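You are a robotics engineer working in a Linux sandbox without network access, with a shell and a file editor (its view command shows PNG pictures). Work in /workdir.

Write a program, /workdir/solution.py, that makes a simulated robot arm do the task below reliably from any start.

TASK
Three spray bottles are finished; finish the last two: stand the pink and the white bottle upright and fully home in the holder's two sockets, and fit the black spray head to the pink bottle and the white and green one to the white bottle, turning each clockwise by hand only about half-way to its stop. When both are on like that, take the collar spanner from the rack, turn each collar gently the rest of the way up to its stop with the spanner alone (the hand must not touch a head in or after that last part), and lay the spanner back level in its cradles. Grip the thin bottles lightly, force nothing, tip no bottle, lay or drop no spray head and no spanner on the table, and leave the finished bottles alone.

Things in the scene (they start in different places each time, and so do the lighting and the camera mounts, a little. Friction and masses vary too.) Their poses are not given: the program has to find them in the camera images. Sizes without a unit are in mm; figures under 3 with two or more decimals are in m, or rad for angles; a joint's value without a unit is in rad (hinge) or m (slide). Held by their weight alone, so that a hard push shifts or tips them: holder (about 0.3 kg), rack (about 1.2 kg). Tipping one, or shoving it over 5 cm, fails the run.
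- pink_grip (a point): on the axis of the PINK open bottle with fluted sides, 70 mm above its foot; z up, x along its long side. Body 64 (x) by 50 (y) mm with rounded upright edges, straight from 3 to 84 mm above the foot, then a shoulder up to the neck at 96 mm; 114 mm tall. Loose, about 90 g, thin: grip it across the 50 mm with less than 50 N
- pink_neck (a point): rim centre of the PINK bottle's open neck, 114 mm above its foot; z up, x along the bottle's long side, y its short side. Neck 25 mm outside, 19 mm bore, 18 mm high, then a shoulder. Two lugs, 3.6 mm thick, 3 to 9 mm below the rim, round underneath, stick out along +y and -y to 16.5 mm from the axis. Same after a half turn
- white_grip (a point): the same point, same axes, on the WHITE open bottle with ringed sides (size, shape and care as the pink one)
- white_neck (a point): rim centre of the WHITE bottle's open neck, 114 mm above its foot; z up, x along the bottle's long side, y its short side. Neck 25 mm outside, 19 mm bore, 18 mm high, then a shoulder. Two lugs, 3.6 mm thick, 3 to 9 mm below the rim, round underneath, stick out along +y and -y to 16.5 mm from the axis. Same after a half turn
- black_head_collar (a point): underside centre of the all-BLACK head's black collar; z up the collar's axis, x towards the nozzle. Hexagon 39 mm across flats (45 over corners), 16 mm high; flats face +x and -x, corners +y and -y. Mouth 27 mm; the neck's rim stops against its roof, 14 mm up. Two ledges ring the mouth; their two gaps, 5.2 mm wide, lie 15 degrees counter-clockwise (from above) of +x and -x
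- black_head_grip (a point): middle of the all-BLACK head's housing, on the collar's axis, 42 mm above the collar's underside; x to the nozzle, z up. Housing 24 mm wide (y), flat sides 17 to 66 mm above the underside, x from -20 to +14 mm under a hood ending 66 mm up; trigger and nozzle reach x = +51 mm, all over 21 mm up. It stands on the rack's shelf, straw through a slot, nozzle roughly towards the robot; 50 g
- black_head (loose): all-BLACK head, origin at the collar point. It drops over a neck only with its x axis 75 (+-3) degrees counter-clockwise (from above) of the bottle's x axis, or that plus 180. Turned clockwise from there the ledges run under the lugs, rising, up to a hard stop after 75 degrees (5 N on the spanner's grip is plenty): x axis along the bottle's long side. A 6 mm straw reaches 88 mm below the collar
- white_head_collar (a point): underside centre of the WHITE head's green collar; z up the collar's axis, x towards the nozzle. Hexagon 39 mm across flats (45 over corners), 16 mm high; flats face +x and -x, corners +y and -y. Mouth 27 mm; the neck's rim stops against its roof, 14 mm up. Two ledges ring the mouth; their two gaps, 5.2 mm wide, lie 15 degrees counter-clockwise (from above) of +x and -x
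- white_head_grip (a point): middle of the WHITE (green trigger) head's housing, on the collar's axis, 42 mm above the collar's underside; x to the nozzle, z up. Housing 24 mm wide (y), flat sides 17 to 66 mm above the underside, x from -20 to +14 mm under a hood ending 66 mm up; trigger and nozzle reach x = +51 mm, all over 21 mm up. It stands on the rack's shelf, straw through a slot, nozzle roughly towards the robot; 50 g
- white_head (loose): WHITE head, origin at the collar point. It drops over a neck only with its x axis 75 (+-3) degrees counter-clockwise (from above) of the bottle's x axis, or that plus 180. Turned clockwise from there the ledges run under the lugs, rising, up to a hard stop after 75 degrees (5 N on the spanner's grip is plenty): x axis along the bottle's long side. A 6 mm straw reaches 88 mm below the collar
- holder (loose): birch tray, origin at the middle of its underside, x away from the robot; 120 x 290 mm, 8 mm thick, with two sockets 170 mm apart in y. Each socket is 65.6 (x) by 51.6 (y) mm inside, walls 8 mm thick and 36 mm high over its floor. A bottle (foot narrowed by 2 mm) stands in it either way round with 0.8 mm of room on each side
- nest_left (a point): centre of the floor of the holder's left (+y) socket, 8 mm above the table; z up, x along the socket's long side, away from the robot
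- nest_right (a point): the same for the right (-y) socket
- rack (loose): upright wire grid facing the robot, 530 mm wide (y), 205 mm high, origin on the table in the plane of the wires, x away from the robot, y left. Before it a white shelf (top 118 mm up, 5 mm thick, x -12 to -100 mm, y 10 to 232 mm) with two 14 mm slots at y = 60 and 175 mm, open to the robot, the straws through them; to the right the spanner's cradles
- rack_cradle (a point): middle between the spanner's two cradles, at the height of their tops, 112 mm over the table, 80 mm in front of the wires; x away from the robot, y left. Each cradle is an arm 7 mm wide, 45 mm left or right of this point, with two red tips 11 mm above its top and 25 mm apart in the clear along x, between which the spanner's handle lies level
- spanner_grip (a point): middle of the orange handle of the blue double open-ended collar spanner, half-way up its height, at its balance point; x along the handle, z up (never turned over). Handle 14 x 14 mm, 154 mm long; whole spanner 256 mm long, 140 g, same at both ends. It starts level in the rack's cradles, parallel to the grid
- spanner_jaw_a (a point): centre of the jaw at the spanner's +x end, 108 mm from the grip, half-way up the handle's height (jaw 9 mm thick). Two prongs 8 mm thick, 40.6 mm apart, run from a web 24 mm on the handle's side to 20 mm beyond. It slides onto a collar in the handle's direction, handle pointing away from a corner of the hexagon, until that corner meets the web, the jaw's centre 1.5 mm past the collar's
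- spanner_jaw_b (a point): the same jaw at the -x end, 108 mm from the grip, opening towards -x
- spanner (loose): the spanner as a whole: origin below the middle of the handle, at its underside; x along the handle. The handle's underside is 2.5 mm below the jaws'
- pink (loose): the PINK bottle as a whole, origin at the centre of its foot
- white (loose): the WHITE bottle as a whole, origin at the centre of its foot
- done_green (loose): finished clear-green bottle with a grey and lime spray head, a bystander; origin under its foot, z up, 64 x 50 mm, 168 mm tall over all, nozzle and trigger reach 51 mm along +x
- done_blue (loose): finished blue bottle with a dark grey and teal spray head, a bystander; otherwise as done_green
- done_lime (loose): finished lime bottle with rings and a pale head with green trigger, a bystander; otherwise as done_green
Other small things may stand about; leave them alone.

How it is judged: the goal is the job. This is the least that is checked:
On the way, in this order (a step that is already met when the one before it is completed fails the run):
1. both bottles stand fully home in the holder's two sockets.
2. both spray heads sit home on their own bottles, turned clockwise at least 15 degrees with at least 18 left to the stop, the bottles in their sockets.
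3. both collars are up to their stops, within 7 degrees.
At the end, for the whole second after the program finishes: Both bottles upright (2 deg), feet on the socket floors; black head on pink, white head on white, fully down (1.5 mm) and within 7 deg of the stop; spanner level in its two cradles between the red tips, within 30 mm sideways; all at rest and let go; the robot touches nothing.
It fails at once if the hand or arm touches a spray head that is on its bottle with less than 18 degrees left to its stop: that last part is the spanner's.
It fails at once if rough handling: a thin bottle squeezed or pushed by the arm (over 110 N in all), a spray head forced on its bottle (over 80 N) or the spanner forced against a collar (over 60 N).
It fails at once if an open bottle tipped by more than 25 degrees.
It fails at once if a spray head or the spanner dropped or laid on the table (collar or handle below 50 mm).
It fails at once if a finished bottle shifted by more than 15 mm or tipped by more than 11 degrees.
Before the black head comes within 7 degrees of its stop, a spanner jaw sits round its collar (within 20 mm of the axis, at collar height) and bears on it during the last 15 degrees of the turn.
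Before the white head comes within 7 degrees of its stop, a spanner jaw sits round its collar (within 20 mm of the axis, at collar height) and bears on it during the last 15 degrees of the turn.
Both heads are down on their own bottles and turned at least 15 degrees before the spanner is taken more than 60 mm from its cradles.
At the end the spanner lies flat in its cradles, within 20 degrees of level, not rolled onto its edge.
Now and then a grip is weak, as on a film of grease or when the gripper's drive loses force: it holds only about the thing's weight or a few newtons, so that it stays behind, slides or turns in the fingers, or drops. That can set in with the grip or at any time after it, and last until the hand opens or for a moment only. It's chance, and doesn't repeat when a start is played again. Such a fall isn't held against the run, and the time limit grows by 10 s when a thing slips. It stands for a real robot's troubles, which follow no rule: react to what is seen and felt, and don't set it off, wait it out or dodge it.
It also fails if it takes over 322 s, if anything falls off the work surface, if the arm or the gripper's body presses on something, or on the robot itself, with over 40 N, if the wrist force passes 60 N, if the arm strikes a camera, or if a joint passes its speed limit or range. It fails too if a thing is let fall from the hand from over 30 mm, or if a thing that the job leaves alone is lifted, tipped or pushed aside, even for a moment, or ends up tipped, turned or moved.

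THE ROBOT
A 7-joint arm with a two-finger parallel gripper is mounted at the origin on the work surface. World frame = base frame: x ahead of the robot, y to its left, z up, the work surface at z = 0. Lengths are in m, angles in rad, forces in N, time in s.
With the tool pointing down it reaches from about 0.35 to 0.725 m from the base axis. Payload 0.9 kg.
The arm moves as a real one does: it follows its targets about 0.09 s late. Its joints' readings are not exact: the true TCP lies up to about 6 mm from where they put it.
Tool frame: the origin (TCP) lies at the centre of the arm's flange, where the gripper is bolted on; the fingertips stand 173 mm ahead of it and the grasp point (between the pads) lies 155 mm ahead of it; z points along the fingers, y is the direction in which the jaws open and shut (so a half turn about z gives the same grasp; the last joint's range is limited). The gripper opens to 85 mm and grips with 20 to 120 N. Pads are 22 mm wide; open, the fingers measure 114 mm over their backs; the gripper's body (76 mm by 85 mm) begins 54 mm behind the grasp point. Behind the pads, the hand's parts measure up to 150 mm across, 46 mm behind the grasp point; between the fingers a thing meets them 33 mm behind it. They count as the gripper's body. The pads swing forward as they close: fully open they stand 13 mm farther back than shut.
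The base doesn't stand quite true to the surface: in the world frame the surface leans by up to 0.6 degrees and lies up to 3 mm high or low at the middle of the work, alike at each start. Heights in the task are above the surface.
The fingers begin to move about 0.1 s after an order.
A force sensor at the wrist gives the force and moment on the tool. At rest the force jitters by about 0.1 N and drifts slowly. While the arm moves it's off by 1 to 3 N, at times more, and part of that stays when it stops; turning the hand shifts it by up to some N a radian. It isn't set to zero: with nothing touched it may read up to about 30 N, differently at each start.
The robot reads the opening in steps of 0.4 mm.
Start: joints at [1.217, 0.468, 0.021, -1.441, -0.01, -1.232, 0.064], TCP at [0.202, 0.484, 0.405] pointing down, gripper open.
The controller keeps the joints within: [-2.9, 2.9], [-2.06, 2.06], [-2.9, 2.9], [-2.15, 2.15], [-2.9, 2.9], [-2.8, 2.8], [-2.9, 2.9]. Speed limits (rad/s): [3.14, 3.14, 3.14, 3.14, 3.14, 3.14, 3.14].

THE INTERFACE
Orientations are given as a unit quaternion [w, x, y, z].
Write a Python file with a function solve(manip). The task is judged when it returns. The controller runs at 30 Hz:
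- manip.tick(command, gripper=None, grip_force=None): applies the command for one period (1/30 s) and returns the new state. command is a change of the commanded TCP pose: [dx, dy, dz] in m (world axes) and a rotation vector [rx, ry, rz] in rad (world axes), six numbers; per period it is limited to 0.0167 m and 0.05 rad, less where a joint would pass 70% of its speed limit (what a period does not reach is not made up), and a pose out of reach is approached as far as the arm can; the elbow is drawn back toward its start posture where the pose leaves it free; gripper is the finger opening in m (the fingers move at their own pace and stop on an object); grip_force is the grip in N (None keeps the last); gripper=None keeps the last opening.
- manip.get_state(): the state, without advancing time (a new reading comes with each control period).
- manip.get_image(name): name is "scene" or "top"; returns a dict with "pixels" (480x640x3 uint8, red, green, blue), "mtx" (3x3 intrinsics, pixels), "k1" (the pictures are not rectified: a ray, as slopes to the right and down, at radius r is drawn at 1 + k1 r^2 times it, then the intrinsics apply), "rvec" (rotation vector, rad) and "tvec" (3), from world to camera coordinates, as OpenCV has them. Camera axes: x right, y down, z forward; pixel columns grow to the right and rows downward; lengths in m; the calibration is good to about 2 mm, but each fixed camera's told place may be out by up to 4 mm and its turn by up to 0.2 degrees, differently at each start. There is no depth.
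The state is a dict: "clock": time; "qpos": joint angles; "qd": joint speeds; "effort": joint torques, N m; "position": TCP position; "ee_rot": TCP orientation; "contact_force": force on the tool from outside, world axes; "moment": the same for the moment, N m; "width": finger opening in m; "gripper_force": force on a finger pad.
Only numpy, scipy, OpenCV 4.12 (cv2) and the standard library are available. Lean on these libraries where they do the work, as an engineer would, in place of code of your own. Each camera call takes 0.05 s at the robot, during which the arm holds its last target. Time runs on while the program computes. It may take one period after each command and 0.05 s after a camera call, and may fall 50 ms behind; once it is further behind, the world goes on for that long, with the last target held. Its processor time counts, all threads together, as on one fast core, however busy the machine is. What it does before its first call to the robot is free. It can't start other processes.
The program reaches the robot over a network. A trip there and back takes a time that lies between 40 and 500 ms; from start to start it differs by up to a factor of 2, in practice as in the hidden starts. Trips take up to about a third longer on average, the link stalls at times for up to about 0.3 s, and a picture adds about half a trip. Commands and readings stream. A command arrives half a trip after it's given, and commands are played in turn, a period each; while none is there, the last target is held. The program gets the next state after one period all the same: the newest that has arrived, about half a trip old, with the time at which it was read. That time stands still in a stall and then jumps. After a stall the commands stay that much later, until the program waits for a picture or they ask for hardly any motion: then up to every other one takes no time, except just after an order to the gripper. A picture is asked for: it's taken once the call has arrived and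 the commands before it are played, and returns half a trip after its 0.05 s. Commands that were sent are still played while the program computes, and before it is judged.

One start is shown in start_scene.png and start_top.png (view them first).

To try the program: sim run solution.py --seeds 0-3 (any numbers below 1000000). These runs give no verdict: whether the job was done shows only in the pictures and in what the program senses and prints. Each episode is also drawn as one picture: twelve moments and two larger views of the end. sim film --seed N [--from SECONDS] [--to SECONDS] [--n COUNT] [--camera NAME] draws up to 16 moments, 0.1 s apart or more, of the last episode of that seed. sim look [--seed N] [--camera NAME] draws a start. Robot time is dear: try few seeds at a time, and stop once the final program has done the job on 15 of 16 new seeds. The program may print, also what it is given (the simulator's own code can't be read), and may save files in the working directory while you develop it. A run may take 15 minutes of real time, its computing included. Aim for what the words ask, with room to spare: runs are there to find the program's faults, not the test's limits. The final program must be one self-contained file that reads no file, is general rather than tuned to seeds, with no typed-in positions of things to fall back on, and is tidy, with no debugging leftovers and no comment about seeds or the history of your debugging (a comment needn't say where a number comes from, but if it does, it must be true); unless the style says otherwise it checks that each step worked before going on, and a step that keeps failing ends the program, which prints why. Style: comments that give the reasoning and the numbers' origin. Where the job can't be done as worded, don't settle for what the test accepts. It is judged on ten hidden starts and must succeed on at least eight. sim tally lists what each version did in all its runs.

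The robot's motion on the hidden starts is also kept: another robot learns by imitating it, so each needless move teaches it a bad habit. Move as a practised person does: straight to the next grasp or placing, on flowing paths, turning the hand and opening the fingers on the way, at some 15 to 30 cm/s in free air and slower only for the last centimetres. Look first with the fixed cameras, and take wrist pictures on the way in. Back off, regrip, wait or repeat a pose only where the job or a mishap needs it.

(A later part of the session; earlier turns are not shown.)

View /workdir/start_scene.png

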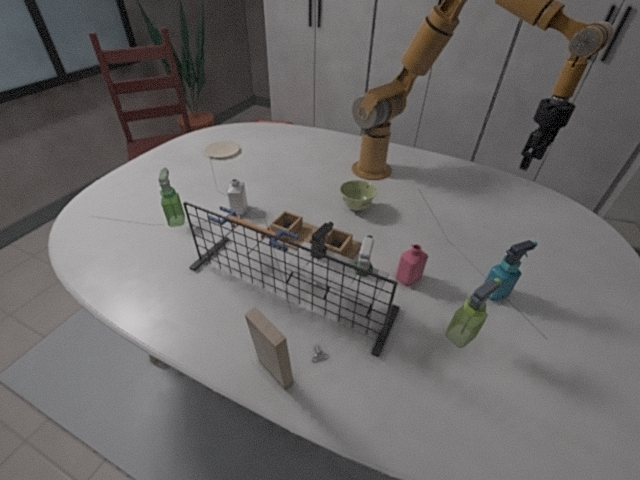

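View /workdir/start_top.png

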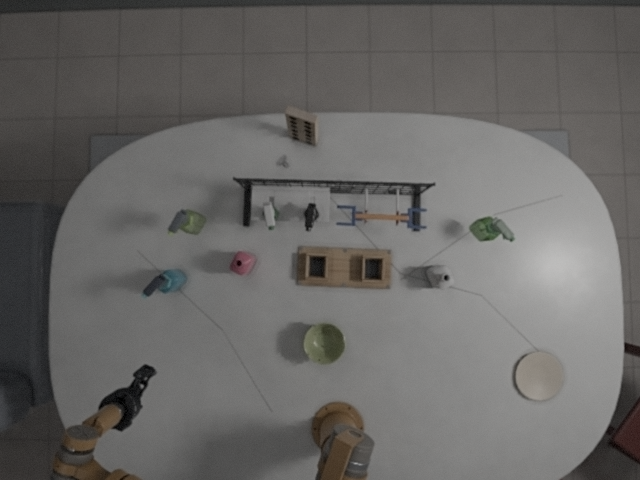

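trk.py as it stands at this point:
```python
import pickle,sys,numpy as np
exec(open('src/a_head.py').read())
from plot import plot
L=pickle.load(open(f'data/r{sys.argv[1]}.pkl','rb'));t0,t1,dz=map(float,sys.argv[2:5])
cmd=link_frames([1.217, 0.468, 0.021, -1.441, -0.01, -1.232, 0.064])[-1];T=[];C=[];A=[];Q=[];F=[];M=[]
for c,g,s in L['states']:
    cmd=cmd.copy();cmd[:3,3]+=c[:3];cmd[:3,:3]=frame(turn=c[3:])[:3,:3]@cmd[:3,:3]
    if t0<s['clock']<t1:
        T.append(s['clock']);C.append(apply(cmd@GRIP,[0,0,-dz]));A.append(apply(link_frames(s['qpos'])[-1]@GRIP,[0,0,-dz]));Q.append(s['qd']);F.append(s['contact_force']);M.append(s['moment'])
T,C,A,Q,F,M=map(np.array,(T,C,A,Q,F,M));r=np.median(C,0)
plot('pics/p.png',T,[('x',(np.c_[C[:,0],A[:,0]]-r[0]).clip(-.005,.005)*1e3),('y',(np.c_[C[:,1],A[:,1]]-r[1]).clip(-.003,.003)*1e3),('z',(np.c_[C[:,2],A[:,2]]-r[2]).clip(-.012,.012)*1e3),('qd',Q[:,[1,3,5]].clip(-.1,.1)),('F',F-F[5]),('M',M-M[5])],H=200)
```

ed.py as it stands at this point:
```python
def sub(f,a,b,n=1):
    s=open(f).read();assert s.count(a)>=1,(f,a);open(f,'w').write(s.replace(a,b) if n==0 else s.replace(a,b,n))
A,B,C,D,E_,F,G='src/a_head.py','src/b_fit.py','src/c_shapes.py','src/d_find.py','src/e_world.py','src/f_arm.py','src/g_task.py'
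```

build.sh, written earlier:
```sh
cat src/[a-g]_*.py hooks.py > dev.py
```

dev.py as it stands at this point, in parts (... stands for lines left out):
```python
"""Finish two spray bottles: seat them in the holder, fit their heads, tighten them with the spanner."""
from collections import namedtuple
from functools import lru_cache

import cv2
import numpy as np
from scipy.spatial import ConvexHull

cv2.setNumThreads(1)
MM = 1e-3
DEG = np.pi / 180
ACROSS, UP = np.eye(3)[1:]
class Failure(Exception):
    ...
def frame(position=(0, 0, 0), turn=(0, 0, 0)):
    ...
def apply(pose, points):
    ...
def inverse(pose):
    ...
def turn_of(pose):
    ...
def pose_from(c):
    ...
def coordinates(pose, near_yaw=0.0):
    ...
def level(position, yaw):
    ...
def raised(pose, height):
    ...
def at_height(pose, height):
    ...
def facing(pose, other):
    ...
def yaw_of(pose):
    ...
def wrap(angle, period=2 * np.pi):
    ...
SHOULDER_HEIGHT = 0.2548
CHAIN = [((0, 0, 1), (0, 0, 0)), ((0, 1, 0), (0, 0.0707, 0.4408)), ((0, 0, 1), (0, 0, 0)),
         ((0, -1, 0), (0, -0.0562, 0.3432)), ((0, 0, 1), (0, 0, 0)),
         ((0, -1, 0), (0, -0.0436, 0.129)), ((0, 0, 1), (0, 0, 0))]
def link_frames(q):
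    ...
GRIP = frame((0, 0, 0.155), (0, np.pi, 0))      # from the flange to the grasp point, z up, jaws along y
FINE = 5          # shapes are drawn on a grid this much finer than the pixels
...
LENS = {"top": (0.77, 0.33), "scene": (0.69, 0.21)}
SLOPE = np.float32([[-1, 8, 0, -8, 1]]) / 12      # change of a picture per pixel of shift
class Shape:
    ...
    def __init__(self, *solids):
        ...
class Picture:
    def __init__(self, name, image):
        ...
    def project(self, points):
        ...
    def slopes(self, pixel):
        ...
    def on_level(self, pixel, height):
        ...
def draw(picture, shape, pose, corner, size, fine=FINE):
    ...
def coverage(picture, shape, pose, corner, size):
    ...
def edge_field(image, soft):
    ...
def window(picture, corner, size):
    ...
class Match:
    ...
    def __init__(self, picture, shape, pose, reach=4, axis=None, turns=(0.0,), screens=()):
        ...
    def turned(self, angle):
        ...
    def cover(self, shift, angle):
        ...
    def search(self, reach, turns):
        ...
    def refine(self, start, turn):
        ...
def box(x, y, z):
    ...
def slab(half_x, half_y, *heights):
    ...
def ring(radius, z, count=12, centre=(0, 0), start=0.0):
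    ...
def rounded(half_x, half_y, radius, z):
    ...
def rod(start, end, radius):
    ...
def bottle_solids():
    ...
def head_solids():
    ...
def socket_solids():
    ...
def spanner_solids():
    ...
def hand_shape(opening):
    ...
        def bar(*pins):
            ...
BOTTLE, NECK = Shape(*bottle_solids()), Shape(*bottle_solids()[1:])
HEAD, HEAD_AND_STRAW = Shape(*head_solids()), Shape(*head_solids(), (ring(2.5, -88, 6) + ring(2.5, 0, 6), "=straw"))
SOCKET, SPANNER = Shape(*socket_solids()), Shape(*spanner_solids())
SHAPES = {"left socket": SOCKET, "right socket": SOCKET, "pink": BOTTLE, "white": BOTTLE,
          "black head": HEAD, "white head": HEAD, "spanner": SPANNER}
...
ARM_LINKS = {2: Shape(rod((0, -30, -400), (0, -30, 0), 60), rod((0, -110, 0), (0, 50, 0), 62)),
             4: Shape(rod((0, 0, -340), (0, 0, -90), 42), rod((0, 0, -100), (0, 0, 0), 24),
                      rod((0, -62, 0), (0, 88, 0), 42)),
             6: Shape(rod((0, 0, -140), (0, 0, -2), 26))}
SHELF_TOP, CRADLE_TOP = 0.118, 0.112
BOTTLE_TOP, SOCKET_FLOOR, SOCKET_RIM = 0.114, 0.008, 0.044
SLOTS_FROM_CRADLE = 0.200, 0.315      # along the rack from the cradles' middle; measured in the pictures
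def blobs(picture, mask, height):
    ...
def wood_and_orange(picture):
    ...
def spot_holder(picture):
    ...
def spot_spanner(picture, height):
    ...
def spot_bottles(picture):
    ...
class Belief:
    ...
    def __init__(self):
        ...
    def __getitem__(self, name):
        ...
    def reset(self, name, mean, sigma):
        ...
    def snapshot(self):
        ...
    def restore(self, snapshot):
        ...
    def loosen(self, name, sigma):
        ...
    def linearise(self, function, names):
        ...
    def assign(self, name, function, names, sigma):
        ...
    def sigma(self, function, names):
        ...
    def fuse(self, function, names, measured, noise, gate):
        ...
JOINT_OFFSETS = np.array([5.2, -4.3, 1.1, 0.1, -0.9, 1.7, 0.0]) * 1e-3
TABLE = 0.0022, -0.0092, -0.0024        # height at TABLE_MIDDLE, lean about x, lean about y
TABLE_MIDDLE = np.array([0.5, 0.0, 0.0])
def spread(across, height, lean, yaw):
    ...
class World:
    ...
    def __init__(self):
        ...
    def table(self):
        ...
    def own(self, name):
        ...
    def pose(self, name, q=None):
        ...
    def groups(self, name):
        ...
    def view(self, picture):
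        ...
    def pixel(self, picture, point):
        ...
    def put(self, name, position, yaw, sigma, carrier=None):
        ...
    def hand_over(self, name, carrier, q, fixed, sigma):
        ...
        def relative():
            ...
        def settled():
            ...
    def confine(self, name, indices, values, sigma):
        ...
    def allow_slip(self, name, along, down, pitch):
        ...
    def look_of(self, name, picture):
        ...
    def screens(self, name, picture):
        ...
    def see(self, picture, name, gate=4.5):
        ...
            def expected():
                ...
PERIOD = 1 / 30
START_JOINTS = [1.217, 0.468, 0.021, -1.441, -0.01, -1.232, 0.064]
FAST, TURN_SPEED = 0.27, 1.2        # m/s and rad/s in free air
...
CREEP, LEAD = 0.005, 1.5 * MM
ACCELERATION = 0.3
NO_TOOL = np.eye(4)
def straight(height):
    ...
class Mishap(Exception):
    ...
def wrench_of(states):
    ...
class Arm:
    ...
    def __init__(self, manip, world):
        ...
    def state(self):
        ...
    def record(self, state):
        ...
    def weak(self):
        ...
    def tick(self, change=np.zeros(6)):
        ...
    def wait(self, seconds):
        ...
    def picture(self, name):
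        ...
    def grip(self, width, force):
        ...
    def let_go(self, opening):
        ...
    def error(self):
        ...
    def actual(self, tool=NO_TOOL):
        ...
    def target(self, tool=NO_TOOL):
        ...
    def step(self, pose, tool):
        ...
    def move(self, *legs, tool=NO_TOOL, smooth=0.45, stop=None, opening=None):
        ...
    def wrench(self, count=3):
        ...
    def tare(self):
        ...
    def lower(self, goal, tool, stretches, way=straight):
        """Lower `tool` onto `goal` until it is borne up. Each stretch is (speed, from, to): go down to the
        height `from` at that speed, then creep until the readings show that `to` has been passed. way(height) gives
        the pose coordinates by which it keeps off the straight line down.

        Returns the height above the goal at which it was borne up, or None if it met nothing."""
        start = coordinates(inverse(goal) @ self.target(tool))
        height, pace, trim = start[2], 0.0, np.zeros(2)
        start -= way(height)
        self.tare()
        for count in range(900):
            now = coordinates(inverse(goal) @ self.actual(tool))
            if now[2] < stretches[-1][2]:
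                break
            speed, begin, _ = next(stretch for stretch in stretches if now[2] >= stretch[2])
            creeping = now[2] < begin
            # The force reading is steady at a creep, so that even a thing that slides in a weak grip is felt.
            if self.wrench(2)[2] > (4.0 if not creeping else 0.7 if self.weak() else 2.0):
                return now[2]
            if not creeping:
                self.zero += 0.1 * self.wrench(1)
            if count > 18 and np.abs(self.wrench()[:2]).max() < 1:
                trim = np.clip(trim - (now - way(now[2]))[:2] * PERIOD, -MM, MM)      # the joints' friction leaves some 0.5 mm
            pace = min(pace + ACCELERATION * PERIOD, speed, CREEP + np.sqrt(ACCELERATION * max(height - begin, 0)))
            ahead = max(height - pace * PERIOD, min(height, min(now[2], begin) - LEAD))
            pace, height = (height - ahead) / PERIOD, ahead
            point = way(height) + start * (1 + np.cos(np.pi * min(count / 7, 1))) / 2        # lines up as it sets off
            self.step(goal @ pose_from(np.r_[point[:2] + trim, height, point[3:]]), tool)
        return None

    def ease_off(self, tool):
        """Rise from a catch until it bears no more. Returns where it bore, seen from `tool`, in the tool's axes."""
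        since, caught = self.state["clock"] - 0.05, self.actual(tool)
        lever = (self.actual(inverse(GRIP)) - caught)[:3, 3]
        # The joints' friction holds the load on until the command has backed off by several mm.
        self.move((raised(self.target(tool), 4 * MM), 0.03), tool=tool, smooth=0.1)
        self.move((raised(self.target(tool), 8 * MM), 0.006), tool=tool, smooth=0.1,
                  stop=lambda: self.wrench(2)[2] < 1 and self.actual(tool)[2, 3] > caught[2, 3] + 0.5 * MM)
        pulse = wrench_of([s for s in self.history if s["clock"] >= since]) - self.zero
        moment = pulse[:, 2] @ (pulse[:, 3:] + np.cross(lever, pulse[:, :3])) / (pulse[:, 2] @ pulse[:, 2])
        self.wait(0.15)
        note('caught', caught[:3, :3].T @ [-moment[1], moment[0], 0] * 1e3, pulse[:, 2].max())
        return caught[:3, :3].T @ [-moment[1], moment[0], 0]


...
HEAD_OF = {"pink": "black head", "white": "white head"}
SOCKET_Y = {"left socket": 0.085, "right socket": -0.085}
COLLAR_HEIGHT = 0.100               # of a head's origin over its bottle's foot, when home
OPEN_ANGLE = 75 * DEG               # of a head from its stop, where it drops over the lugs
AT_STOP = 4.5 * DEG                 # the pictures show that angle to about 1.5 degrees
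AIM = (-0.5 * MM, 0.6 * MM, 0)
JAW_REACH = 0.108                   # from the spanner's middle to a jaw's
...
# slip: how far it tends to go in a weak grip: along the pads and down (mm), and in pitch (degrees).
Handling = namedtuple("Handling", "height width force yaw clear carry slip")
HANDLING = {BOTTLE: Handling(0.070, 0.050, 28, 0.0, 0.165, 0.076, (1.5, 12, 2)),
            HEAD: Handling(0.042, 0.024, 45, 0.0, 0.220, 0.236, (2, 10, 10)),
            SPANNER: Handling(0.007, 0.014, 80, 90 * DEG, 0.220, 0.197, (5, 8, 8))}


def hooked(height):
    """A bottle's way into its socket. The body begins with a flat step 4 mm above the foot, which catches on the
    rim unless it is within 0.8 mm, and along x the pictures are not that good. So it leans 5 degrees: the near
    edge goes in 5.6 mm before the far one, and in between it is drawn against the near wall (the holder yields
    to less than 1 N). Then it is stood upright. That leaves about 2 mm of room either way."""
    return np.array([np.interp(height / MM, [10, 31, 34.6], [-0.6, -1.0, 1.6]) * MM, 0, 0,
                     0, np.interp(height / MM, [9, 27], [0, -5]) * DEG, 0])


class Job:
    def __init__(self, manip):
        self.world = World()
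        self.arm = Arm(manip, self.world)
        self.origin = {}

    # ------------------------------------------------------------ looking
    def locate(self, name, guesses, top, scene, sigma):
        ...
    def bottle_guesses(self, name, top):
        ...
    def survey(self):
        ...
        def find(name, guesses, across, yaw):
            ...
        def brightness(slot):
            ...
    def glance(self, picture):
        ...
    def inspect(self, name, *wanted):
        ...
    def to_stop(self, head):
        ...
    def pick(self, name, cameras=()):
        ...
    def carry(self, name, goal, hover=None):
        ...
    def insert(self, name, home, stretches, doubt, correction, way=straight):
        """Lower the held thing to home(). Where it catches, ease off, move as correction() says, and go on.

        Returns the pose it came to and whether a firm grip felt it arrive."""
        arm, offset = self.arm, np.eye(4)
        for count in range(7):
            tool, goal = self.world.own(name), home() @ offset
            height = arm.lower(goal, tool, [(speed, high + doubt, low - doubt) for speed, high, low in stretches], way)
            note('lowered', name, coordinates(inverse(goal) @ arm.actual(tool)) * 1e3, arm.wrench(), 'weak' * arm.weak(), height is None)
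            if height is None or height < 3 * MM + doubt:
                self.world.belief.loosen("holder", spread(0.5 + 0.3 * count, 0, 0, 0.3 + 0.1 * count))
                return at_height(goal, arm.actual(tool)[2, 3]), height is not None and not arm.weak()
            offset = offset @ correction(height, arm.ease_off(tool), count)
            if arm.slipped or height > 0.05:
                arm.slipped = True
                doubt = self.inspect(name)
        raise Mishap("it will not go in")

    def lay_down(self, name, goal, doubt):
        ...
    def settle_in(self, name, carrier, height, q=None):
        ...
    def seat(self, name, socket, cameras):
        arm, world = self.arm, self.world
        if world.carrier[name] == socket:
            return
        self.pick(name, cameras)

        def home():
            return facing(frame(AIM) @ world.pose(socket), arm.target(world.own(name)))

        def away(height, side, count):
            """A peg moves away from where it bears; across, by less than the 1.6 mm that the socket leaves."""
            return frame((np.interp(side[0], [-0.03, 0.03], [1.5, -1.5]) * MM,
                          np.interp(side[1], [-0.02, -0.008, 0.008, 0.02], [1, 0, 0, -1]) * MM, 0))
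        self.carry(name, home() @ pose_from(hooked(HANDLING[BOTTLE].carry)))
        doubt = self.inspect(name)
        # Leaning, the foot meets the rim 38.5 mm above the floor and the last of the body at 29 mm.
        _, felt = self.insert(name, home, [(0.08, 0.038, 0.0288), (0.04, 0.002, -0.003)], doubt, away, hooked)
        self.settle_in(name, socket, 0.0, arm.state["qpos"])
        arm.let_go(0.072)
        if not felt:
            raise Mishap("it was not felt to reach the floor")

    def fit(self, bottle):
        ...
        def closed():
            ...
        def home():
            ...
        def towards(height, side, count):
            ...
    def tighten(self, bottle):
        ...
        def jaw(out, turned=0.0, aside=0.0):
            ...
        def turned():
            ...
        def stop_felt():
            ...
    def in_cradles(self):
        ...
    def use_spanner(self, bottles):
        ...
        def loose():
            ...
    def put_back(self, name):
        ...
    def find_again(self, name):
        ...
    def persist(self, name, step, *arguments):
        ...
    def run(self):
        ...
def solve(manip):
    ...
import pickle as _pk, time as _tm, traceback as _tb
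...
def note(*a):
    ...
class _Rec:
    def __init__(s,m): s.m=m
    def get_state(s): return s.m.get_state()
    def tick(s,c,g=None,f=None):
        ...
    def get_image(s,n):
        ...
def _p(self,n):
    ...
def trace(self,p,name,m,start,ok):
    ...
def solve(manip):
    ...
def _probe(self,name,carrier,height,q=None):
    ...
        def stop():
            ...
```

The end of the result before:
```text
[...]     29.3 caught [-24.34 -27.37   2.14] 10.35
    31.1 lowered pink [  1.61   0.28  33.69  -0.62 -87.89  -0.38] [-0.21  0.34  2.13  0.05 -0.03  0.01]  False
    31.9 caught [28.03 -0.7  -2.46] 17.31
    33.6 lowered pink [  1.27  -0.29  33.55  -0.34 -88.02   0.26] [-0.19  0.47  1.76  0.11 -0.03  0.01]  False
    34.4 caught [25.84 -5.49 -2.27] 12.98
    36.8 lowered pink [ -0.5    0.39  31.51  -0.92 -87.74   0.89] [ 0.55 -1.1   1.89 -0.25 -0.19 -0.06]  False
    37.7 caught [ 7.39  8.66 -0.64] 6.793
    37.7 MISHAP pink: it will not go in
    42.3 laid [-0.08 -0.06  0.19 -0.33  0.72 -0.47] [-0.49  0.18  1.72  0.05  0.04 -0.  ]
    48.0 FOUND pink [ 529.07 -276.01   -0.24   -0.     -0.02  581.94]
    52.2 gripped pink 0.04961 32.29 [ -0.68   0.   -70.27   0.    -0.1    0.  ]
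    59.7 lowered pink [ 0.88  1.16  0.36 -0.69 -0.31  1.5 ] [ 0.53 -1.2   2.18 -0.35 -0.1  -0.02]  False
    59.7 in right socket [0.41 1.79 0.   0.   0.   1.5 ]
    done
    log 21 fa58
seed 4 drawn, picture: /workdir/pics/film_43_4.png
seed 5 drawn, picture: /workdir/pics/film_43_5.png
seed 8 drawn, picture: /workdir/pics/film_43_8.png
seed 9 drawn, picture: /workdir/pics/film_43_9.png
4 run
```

```bash
cd /workdir && python3 trk.py 21 19.5 38 .066; cp pics/p.png pics/p1.png; python3 trk.py 18 21 27 .066; python3 show.py t 21 0 20;python3 show.py t 21 45 60
```

View /workdir/pics/p1.png

View /workdir/pics/p.png

```text
0.7 top   left socket 1 q0.61 d0.3 [0.55 0.08] [0.03 0.04]
0.7 top   right socket 1 q0.71 d0.2 [-0.05 -0.16] [0.02 0.04]
0.8 top   spanner    1 q0.60 d0.6 [-0.06 -0.09 -0.97] [0.03 0.02 0.03]
1.0 top   pink       1 q0.47 d0.9 [-0.49  0.04 30.83] [0.04 0.04 0.32]
1.0 top   pink       1 q0.48 d0.1 [-0.13  0.    0.27] [0.04 0.04 0.3 ]
1.1 top   white      1 q0.35 d0.2 [-0.43 -0.17  1.64] [0.05 0.05 0.31]
1.1 top   black head 1 q0.73 d1.2 [ -0.83  -1.49 -13.84] [0.03 0.03 0.15]
1.2 top   black head 1 q0.77 d0.3 [-0.08  0.06 -1.59] [0.02 0.03 0.12]
1.2 top   white head 1 q0.74 d0.7 [ 0.86 -1.45  7.63] [0.03 0.03 0.15]
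1.2 top   white head 1 q0.75 d0.1 [-0.02 -0.04  0.59] [0.03 0.03 0.15]
1.2 scene left socket 1 q0.45 d1.3 [ 1.03 -0.96] [0.04 0.04]
1.2 scene right socket 1 q0.65 d0.7 [0.09 0.19] [0.03 0.03]
1.3 scene pink       1 q0.62 d1.6 [0.32 0.34 2.16] [0.04 0.04 0.33]
1.3 scene white      1 q0.45 d1.8 [-0.03 -0.66  2.72] [0.04 0.04 0.35]
1.4 scene black head 1 q0.45 d1.6 [ 0.3  -0.42  0.44] [0.05 0.04 0.21]
1.4 scene white head 1 q0.54 d1.1 [-0.32 -0.13 -0.05] [0.04 0.03 0.16]
1.5 scene spanner    1 q0.41 d2.4 [ 0.77 -0.12  0.22] [0.06 0.03 0.06]
1.5 scene hand       1 q0.64 d1.0 [0.59 0.41] [0.02 0.03]
1.5 top   hand       1 q0.76 d1.7 [-0.02 -1.09] [0.02 0.02]
5.3 top   hand       1 q0.72 d1.0 [-0.29 -0.07] [0.03 0.03]
5.3 top   left socket 1 q0.60 d0.3 [0.03 0.06] [0.03 0.04]
5.3 top   right socket 1 q0.66 d0.5 [-0.08  0.08] [0.03 0.05]
5.4 scene hand       1 q0.74 d0.8 [ 0.15 -0.13] [0.01 0.01]
5.4 scene left socket 1 q0.49 d1.2 [-0.01  0.25] [0.03 0.03]
5.4 scene right socket 1 q0.70 d0.7 [-0.08  0.09] [0.02 0.02]
7.8 scene hand       1 q0.70 d0.7 [-0.11 -0.1 ] [0.01 0.02]
7.9 scene left socket 1 q0.33 d0.8 [ 0.19 -0.13] [0.06 0.07]
7.9 scene right socket 1 q0.69 d0.5 [-0.06  0.04] [0.02 0.02]
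8.0 scene white      1 q0.47 d0.9 [-0.26  0.18 -0.82] [0.05 0.07 0.37]
16.7 top   hand       1 q0.73 d2.2 [-0.64 -0.61] [0.06 0.06]
16.7 top   right socket 1 q0.67 d0.1 [-0.   -0.03] [0.02 0.03]
16.8 top   white      1 q0.55 d1.0 [ 0.02 -0.29] [0.04 0.03]
19.0 scene hand       1 q0.78 d2.6 [0.49 0.14] [0.01 0.01]
19.0 scene right socket 1 q0.48 d2.5 [-0.51  0.29] [0.04 0.06]
19.0 scene white      1 q0.54 d1.1 [0.21 0.18] [0.04 0.04]
19.1 scene pink       1 q0.61 d1.9 [ 0.31 -0.45 -1.08] [0.03 0.05 0.18]
47.6 top   hand       1 q0.76 d2.0 [-0.5   0.17] [0.02 0.02]
47.6 top   right socket 1 q0.71 d1.3 [1.55 2.13] [0.02 0.04]
47.6 top   right socket 1 q0.67 d0.6 [0.21 0.39] [0.02 0.04]
47.6 top   white      1 q0.48 d0.4 [0.07 0.63] [0.05 0.04]
47.7 scene hand       1 q0.69 d0.4 [-0.07 -0.02] [0.01 0.01]
47.7 scene right socket 1 q0.70 d1.7 [-0.27  0.27] [0.02 0.02]
47.7 scene white      1 q0.52 d0.5 [ 0.11 -0.09] [0.04 0.04]
47.9 top   pink       1 q0.42 d1.1 [ 0.93  1.4  31.2 ] [0.05 0.04 0.36]
47.9 top   pink       1 q0.43 d0.7 [0.08 0.34 4.21] [0.05 0.04 0.38]
48.0 scene pink       1 q0.68 d0.4 [-0.03  0.4  -1.43] [0.03 0.04 0.26]
52.2 top   hand       1 q0.79 d2.1 [-0.19 -0.65] [0.05 0.05]
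52.2 top   right socket 1 q0.69 d1.3 [-0.06  0.27] [0.02 0.04]
52.2 top   white      1 q0.56 d0.5 [ 0.05 -0.12] [0.04 0.03]
54.4 scene hand       1 q0.78 d0.1 [0.01 0.01] [0.01 0.01]
54.4 scene right socket 1 q0.47 d1.1 [-0.21  0.07] [0.04 0.06]
54.5 scene white      1 q0.53 d0.3 [0.07 0.02] [0.04 0.04]
54.5 scene pink       1 q0.67 d1.2 [-0.08 -0.32  0.63] [0.02 0.04 0.16]
```

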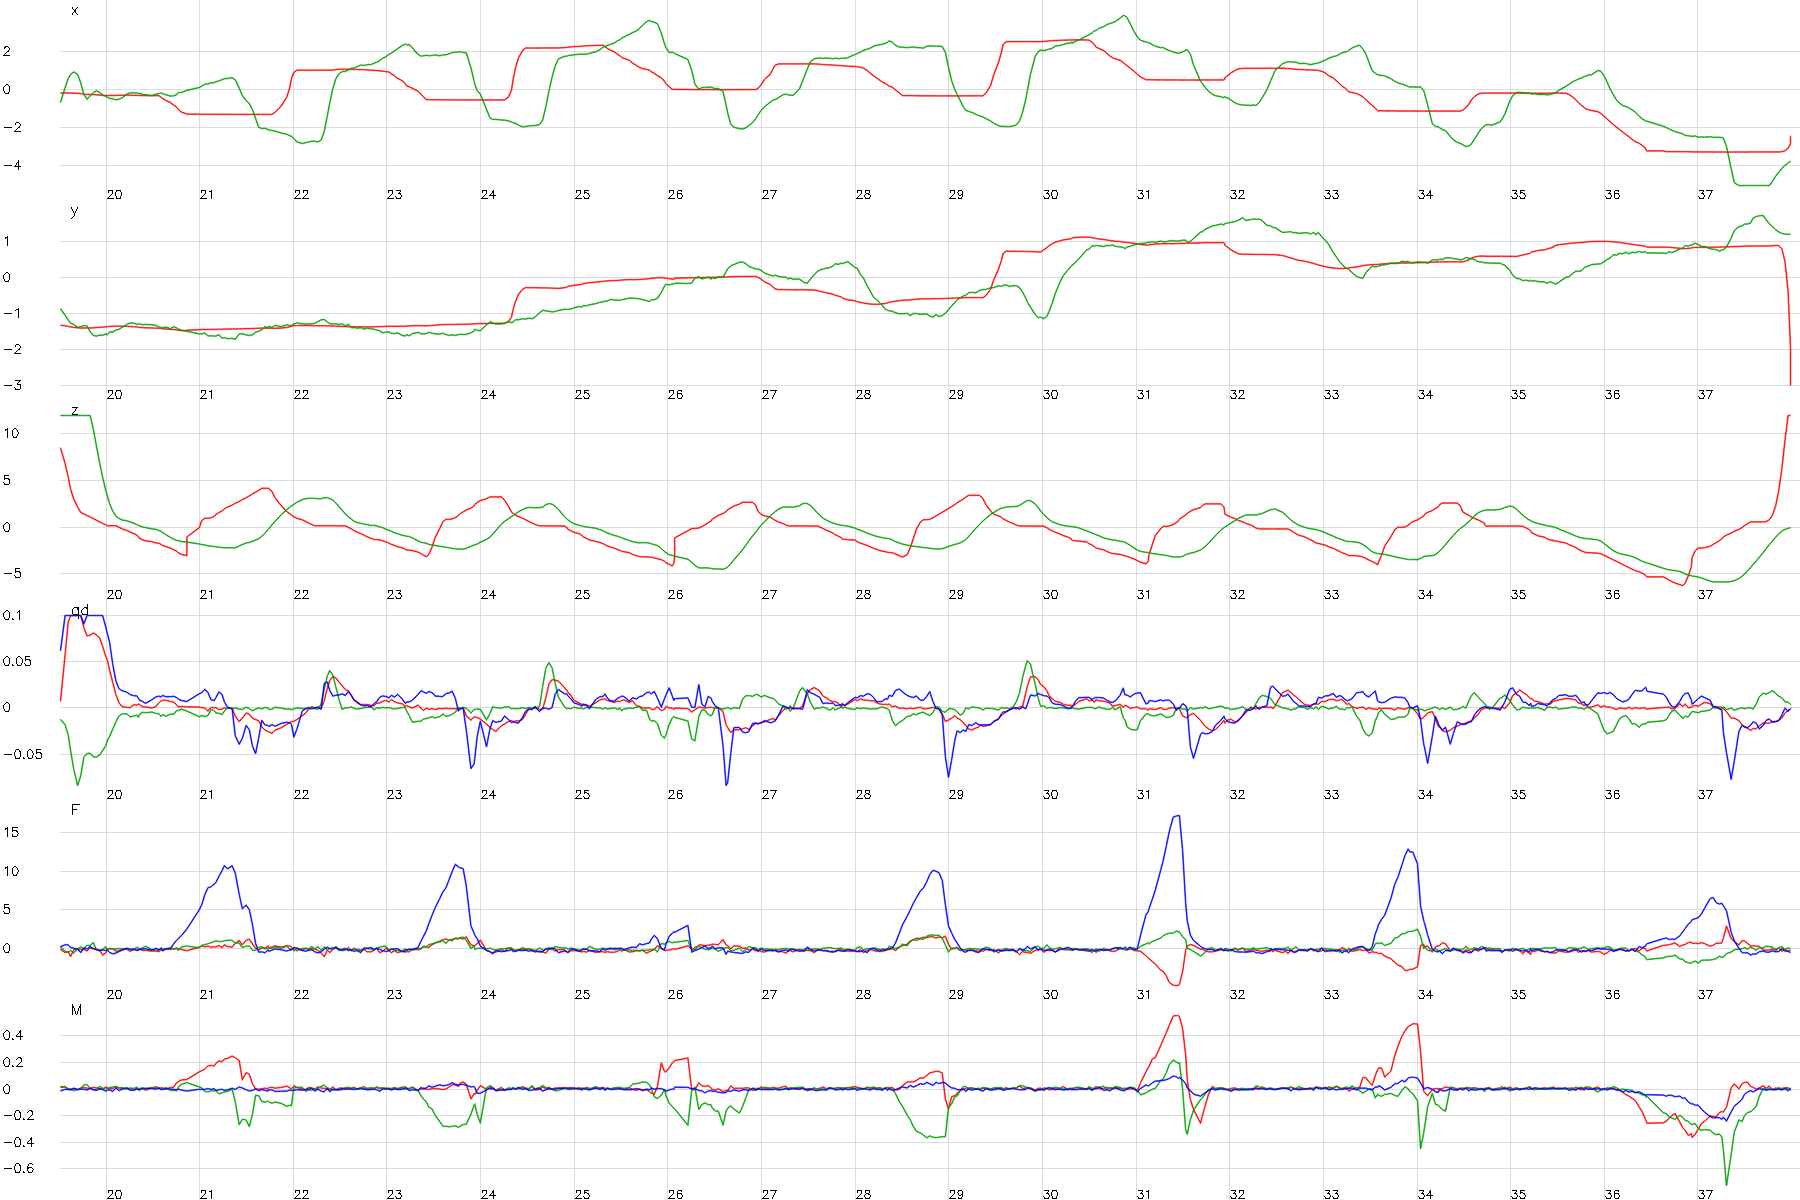

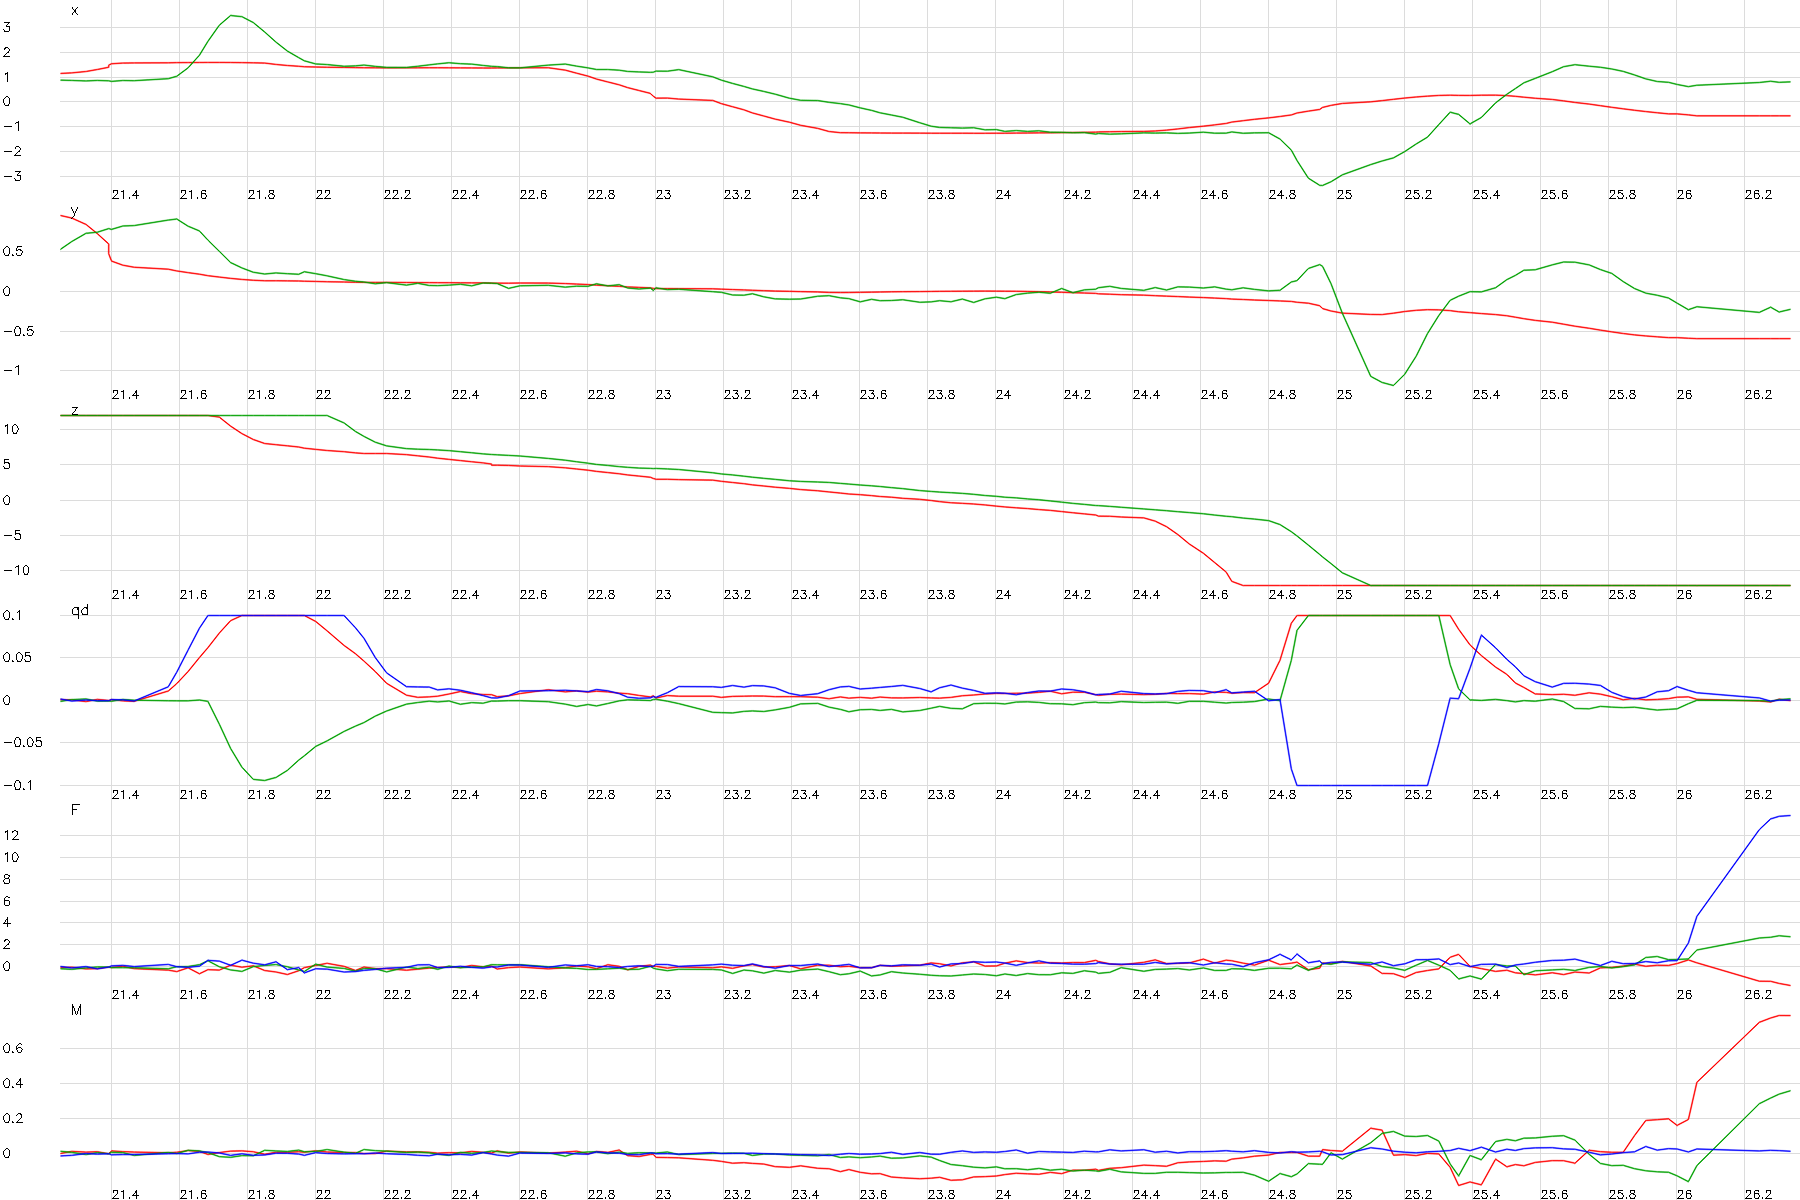

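```bash
cd /workdir && python3 - <<'E'
from ed import *
s=open(G).read();i=s.index('def hooked(');j=s.index('class Job:')
open(G,'w').write(s[:i]+'''def hooked(height, side):
    """A bottle's way into its socket, as pose coordinates at each height; side is the sign of the socket's y.

    The full body begins with a flat step 4 mm above the foot, which catches on the rim unless it is within 0.8 mm,
    and the pictures are not always that good. So the bottle leans and one corner goes in first, well clear of the
    walls; it is drawn into the socket's corner (the holder yields to under 1 N) before the opposite edges reach
    the rim, and then stood upright. That leaves about 2.5 mm of room along the socket and 1.5 mm across."""
    height /= MM
    lean = np.interp(height, [4, 28], [0, 1])
    return np.array([np.interp(height, [4, 31.2, 36.6], [-0.8, -1.3, 2.3]) * MM,
                     np.interp(height, [4, 34.0, 36.3], [-0.4, -1.2, 1.1]) * MM * side, 0,
                     lean * 4 * DEG * side, lean * -6.5 * DEG, 0])


'''+s[j:])
sub(G,'''        self.carry(name, home() @ pose_from(hooked(HANDLING[BOTTLE].carry)))
''','''        way = partial(hooked, side=np.sign(SOCKET_Y[socket]))
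        self.carry(name, home() @ pose_from(way(HANDLING[BOTTLE].carry)))
''')
sub(A,'import lru_cache','import lru_cache, partial')
sub(G,'''        # Leaning, the foot meets the rim 38.5 mm above the floor and the last of the body at 29 mm.
        _, felt = self.insert(name, home, [(0.08, 0.038, 0.0288), (0.04, 0.002, -0.003)], doubt, away, hooked)''','''        # Leaning, the foot meets the rim 40 mm above the floor and the body's last edge at 29.6 mm.
        _, felt = self.insert(name, home, [(0.08, 0.039, 0.0295), (0.04, 0.0015, -0.003)], doubt, away, way)''')
sub(G,'for count in range(7):\n            tool, goal','for count in range(5):\n            tool, goal')
sub(F,'''                return now[2]
''','''                self.step(raised(self.target(tool), now[2] - height), tool)
                return now[2]
''')
s=open(F).read();i=s.index("        # The joints' friction holds");j=s.index('        pulse =')
open(F,'w').write(s[:i]+'''        # The elbow sticks longest as the joints reverse, which would swing the hand 2 mm towards the base.
        outward = 1.5 * MM * caught[:3, 3] / np.linalg.norm(caught[:3, 3])
        self.move((frame(outward + 0.004 * UP) @ caught, 0.04), (frame(outward + 0.01 * UP) @ caught, 0.04), tool=tool, smooth=0.1)
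        self.wait(0.3)
'''+s[j:])
sub(F,"        self.wait(0.15)\n","")
sub(F,'Rise from a catch until it bears no more.','Rise 10 mm from a catch.')
E
sh build.sh && cp dev.py exp.py && cat >> exp.py <<'E'

def _run(self):
    self.survey()
    left, right = sorted(HEAD_OF, key=lambda name: -self.origin[name][1, 3])
    self.persist(left, self.seat, left, "left socket", ("top", "scene"))
    self.persist(right, self.seat, right, "right socket", ("top",))
Job.run=_run
E
sim run exp.py --seeds 5,9,10,11
```

```text
seed 5: ran (25.59 s, 1.27 s of it while the program computed)
  peaks (forces smoothed over 0.04 s; joint_speed as a share of its limit): {'wrist_N': 22.51, 'joint_speed': 0.21}
  printed:
    5.5 gripped white 0.04961 30.97 [  0.08   0.   -69.04   0.    -1.36   0.  ]
    12.9 lowered white [ 0.7   1.11  0.08  1.09 -1.56  0.41] [-0.86  1.33  4.18  0.23  0.18 -0.02]  False
    12.9 in left socket [0.18 1.69 0.   0.   0.   0.41]
    17.2 gripped pink 0.04961 31.48 [ -0.12   0.   -69.19   0.    -1.11   0.  ]
    23.8 lowered pink [ 0.09  0.56  0.11  1.36  0.45 -0.56] [-1.04 -0.01  2.94 -0.03  0.19  0.05]  False
    23.8 in right socket [-0.43  1.13  0.    0.    0.   -0.56]
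    done
    log 22 e379
seed 9: ran (92.08 s, 3.08 s of it while the program computed)
  peaks (forces smoothed over 0.04 s; joint_speed as a share of its limit): {'wrist_N': 22.33, 'joint_speed': 0.38}
  printed:
    5.4 gripped white 0.04998 29.51 [  0.7    0.   -68.04   0.    -3.08   0.  ]
    12.7 lowered white [ 0.94  0.02  0.35 -0.02 -1.78  0.24] [-0.71  1.21  4.57  0.19  0.14  0.01]  False
    12.7 in left socket [0.47 0.64 0.   0.   0.   0.24]
    16.8 gripped pink 0.05036 28.78 [ -0.77   0.   -70.4    0.    -0.63   0.  ]
    17.8 MISHAP pink: it has slipped out of the fingers
    22.4 FOUND pink [ 540.74 -272.54   -0.08   -0.01   -0.02  599.16]
    26.8 gripped pink 0.05036 29.54 [ -0.69   0.   -70.37   0.    -0.46   0.  ]
    31.4 lowered pink [  -0.05    1.     32.25  -70.7  -112.7    -0.4 ] [ 1.19 -1.08  2.47 -0.31 -0.34 -0.09]  False
    32.0 caught [10.84  0.27 -1.21] 4.873
    33.1 lowered pink [   3.18   -1.22   37.67  -70.39 -114.69    0.78] [ 0.56  0.27  2.52 -0.02 -0.14  0.02]  False
    33.8 caught [-20.38 -20.25   0.92] 9.364
    35.0 lowered pink [   2.59   -1.4    37.4   -70.32 -114.17   -0.81] [ 0.38 -0.31  2.38 -0.17 -0.06  0.  ]  False
    35.7 caught [-38.47 -10.67   3.67] 2.884
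    37.5 lowered pink [   0.93   -0.82   34.69  -69.53 -113.67   -3.23] [-0.2  -0.07  2.6   0.03 -0.02  0.  ]  False
    38.2 caught [23.43 15.47 -1.6 ] 12.23
    39.4 lowered pink [   2.71   -1.27   37.51  -70.26 -114.47   -0.22] [ 0.6   0.24  2.37 -0.01 -0.12  0.02]  False
    40.0 caught [-22.07 -23.41   0.89] 8.709
    40.0 MISHAP pink: it will not go in
    44.5 laid [-0.06 -0.01  0.52 -0.36  0.63 -0.45] [-0.37  0.38  3.21  0.1   0.07  0.01]
    50.1 FOUND pink [ 528.76 -275.59    0.14   -0.     -0.03  546.72]
    54.4 gripped pink 0.04998 30.64 [ -0.22   0.   -70.1    0.    -0.33   0.  ]
    59.8 lowered pink [  -0.92    1.23   31.19  -70.05 -112.79   -0.9 ] [ 1.44 -0.61  2.04 -0.15 -0.36 -0.09]  False
    60.5 caught [-4.56  8.76  1.13] 2.744
    61.5 lowered pink [   2.81   -1.31   37.83  -70.15 -113.81   -0.1 ] [-0.54  0.25  2.11 -0.04  0.15 -0.01]  False
    62.2 caught [-32.78 -21.77   2.22] 7.405
    63.2 lowered pink [   2.64   -1.75   37.71  -70.02 -114.29   -1.84] [-0.08 -0.46  2.16 -0.14 -0.03  0.  ]  False
    63.9 caught [-13.67 -17.21   0.36] 3.125
    65.7 lowered pink [   1.33    1.04   34.69  -69.7  -113.62   -0.29] [-0.62 -0.56  3.27 -0.15 -0.02 -0.04]  False
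    66.4 caught [22.51 12.32 -1.71] 13.28
    68.1 lowered pink [   1.01   -0.22   34.56  -69.77 -113.61   -1.27] [-0.41 -0.57  2.59 -0.14 -0.04 -0.03]  False
    68.8 caught [21.64 13.59 -1.52] 12.09
    68.8 MISHAP pink: it will not go in
    73.4 laid [-0.05 -0.06  0.58 -0.55  0.61 -0.44] [-0.68  0.41  4.18  0.12  0.1   0.01]
    79.0 FOUND pink [ 528.84 -275.41    0.53   -0.     -0.02  522.51]
    83.3 gripped pink 0.04961 24.97 [ -0.2    0.   -70.07   0.    -0.42   0.  ]
    90.2 lowered pink [-0.35  0.07  1.05 -0.29  1.29 -1.12] [ 0.3  -0.41  2.08 -0.17 -0.09 -0.02]  False
    90.2 in right socket [-0.82  0.7   0.    0.    0.   -1.12]
    done
      WEAK at 17.59 14.1 of 34.8
    log 25 fa58
seed 10: ran (57.77 s, 1.99 s of it while the program computed)
  peaks (forces smoothed over 0.04 s; joint_speed as a share of its limit): {'wrist_N': 21.86, 'joint_speed': 0.38}
  printed:
    5.7 gripped white 0.04961 30.61 [  0.45   0.   -68.09   0.    -2.87   0.  ]
    13.8 lowered white [ 0.86  0.23  0.15  0.28 -1.58  0.11] [-1.58  1.02  4.81  0.13  0.2  -0.02]  False
    13.8 in left socket [0.33 0.8  0.   0.   0.   0.11]
    18.2 gripped pink 0.05036 28.87 [  0.3    0.   -70.02   0.    -0.87   0.  ]
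    23.6 lowered pink [  -1.05    1.54   31.19  -69.9  -113.6    -1.14] [ 0.94 -1.26  2.56 -0.25 -0.25 -0.12]  False
    24.2 caught [-7.46 23.96  2.53] 2.915
    25.5 lowered pink [   3.52   -1.34   37.59  -70.3  -115.13    0.04] [-0.75  0.21  3.13 -0.07  0.19 -0.02]  False
    26.1 caught [-26.08 -23.14   1.39] 10.61
    27.3 lowered pink [   2.7    -1.76   37.69  -69.93 -114.44   -1.82] [ 0.28 -0.11  2.77 -0.16 -0.02  0.  ]  False
    27.9 caught [-23.33 -28.94   0.66] 8.534
    29.1 lowered pink [   2.57   -1.48   37.6   -70.14 -114.     -0.9 ] [ 0.3  -0.35  2.43 -0.15 -0.02  0.  ]  False
    29.9 caught [-24.32 -24.32   1.08] 7.727
    31.0 lowered pink [   2.44   -1.79   37.51  -70.21 -113.74   -1.41] [ 0.25 -0.27  2.13 -0.12 -0.03  0.01]  False
    31.7 caught [-31.15 -29.68   1.48] 2.255
    31.7 MISHAP pink: it will not go in
    36.7 laid [-0.09  0.09  0.2  -0.31  0.69 -0.54] [-0.58  0.38  3.45  0.11  0.07 -0.01]
    42.7 FOUND pink [ 491.16 -330.23   -0.17   -0.01    0.01  533.42]
    47.2 gripped pink 0.04998 30.82 [  0.02   0.   -69.88   0.    -0.56   0.  ]
    55.9 lowered pink [ 0.65  1.25 -0.14  1.09 -0.73 -0.85] [-1.56  1.02  4.13  0.1   0.28  0.09]  False
    55.9 in right socket [ 0.12  1.82  0.    0.    0.   -0.85]
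    done
    log 24 f043
seed 11: ran (25.24 s, 1.23 s of it while the program computed)
  peaks (forces smoothed over 0.04 s; joint_speed as a share of its limit): {'wrist_N': 23.65, 'joint_speed': 0.23}
  printed:
    5.6 gripped white 0.04961 30.88 [  0.62   0.   -68.64   0.    -2.67   0.  ]
    12.4 lowered white [ 0.34  1.44  0.36  0.97 -0.89  1.07] [-1.45  1.33  6.38  0.2   0.32 -0.04]  False
    12.4 in left socket [-0.2   2.    0.    0.    0.    1.07]
    16.7 gripped pink 0.04961 32.86 [ -0.19   0.   -69.67   0.    -0.23   0.  ]
    23.5 lowered pink [ 0.48  0.29  0.18  0.19 -0.16 -0.8 ] [-1.5   0.75  4.58  0.03  0.27  0.03]  False
    23.5 in right socket [-0.07  0.85  0.    0.    0.   -0.8 ]
    done
    log 23 8649
seed 5 drawn, picture: /workdir/pics/film_47_5.png
seed 9 drawn, picture: /workdir/pics/film_47_9.png
seed 10 drawn, picture: /workdir/pics/film_47_10.png
seed 11 drawn, picture: /workdir/pics/film_47_11.png
4 run
```

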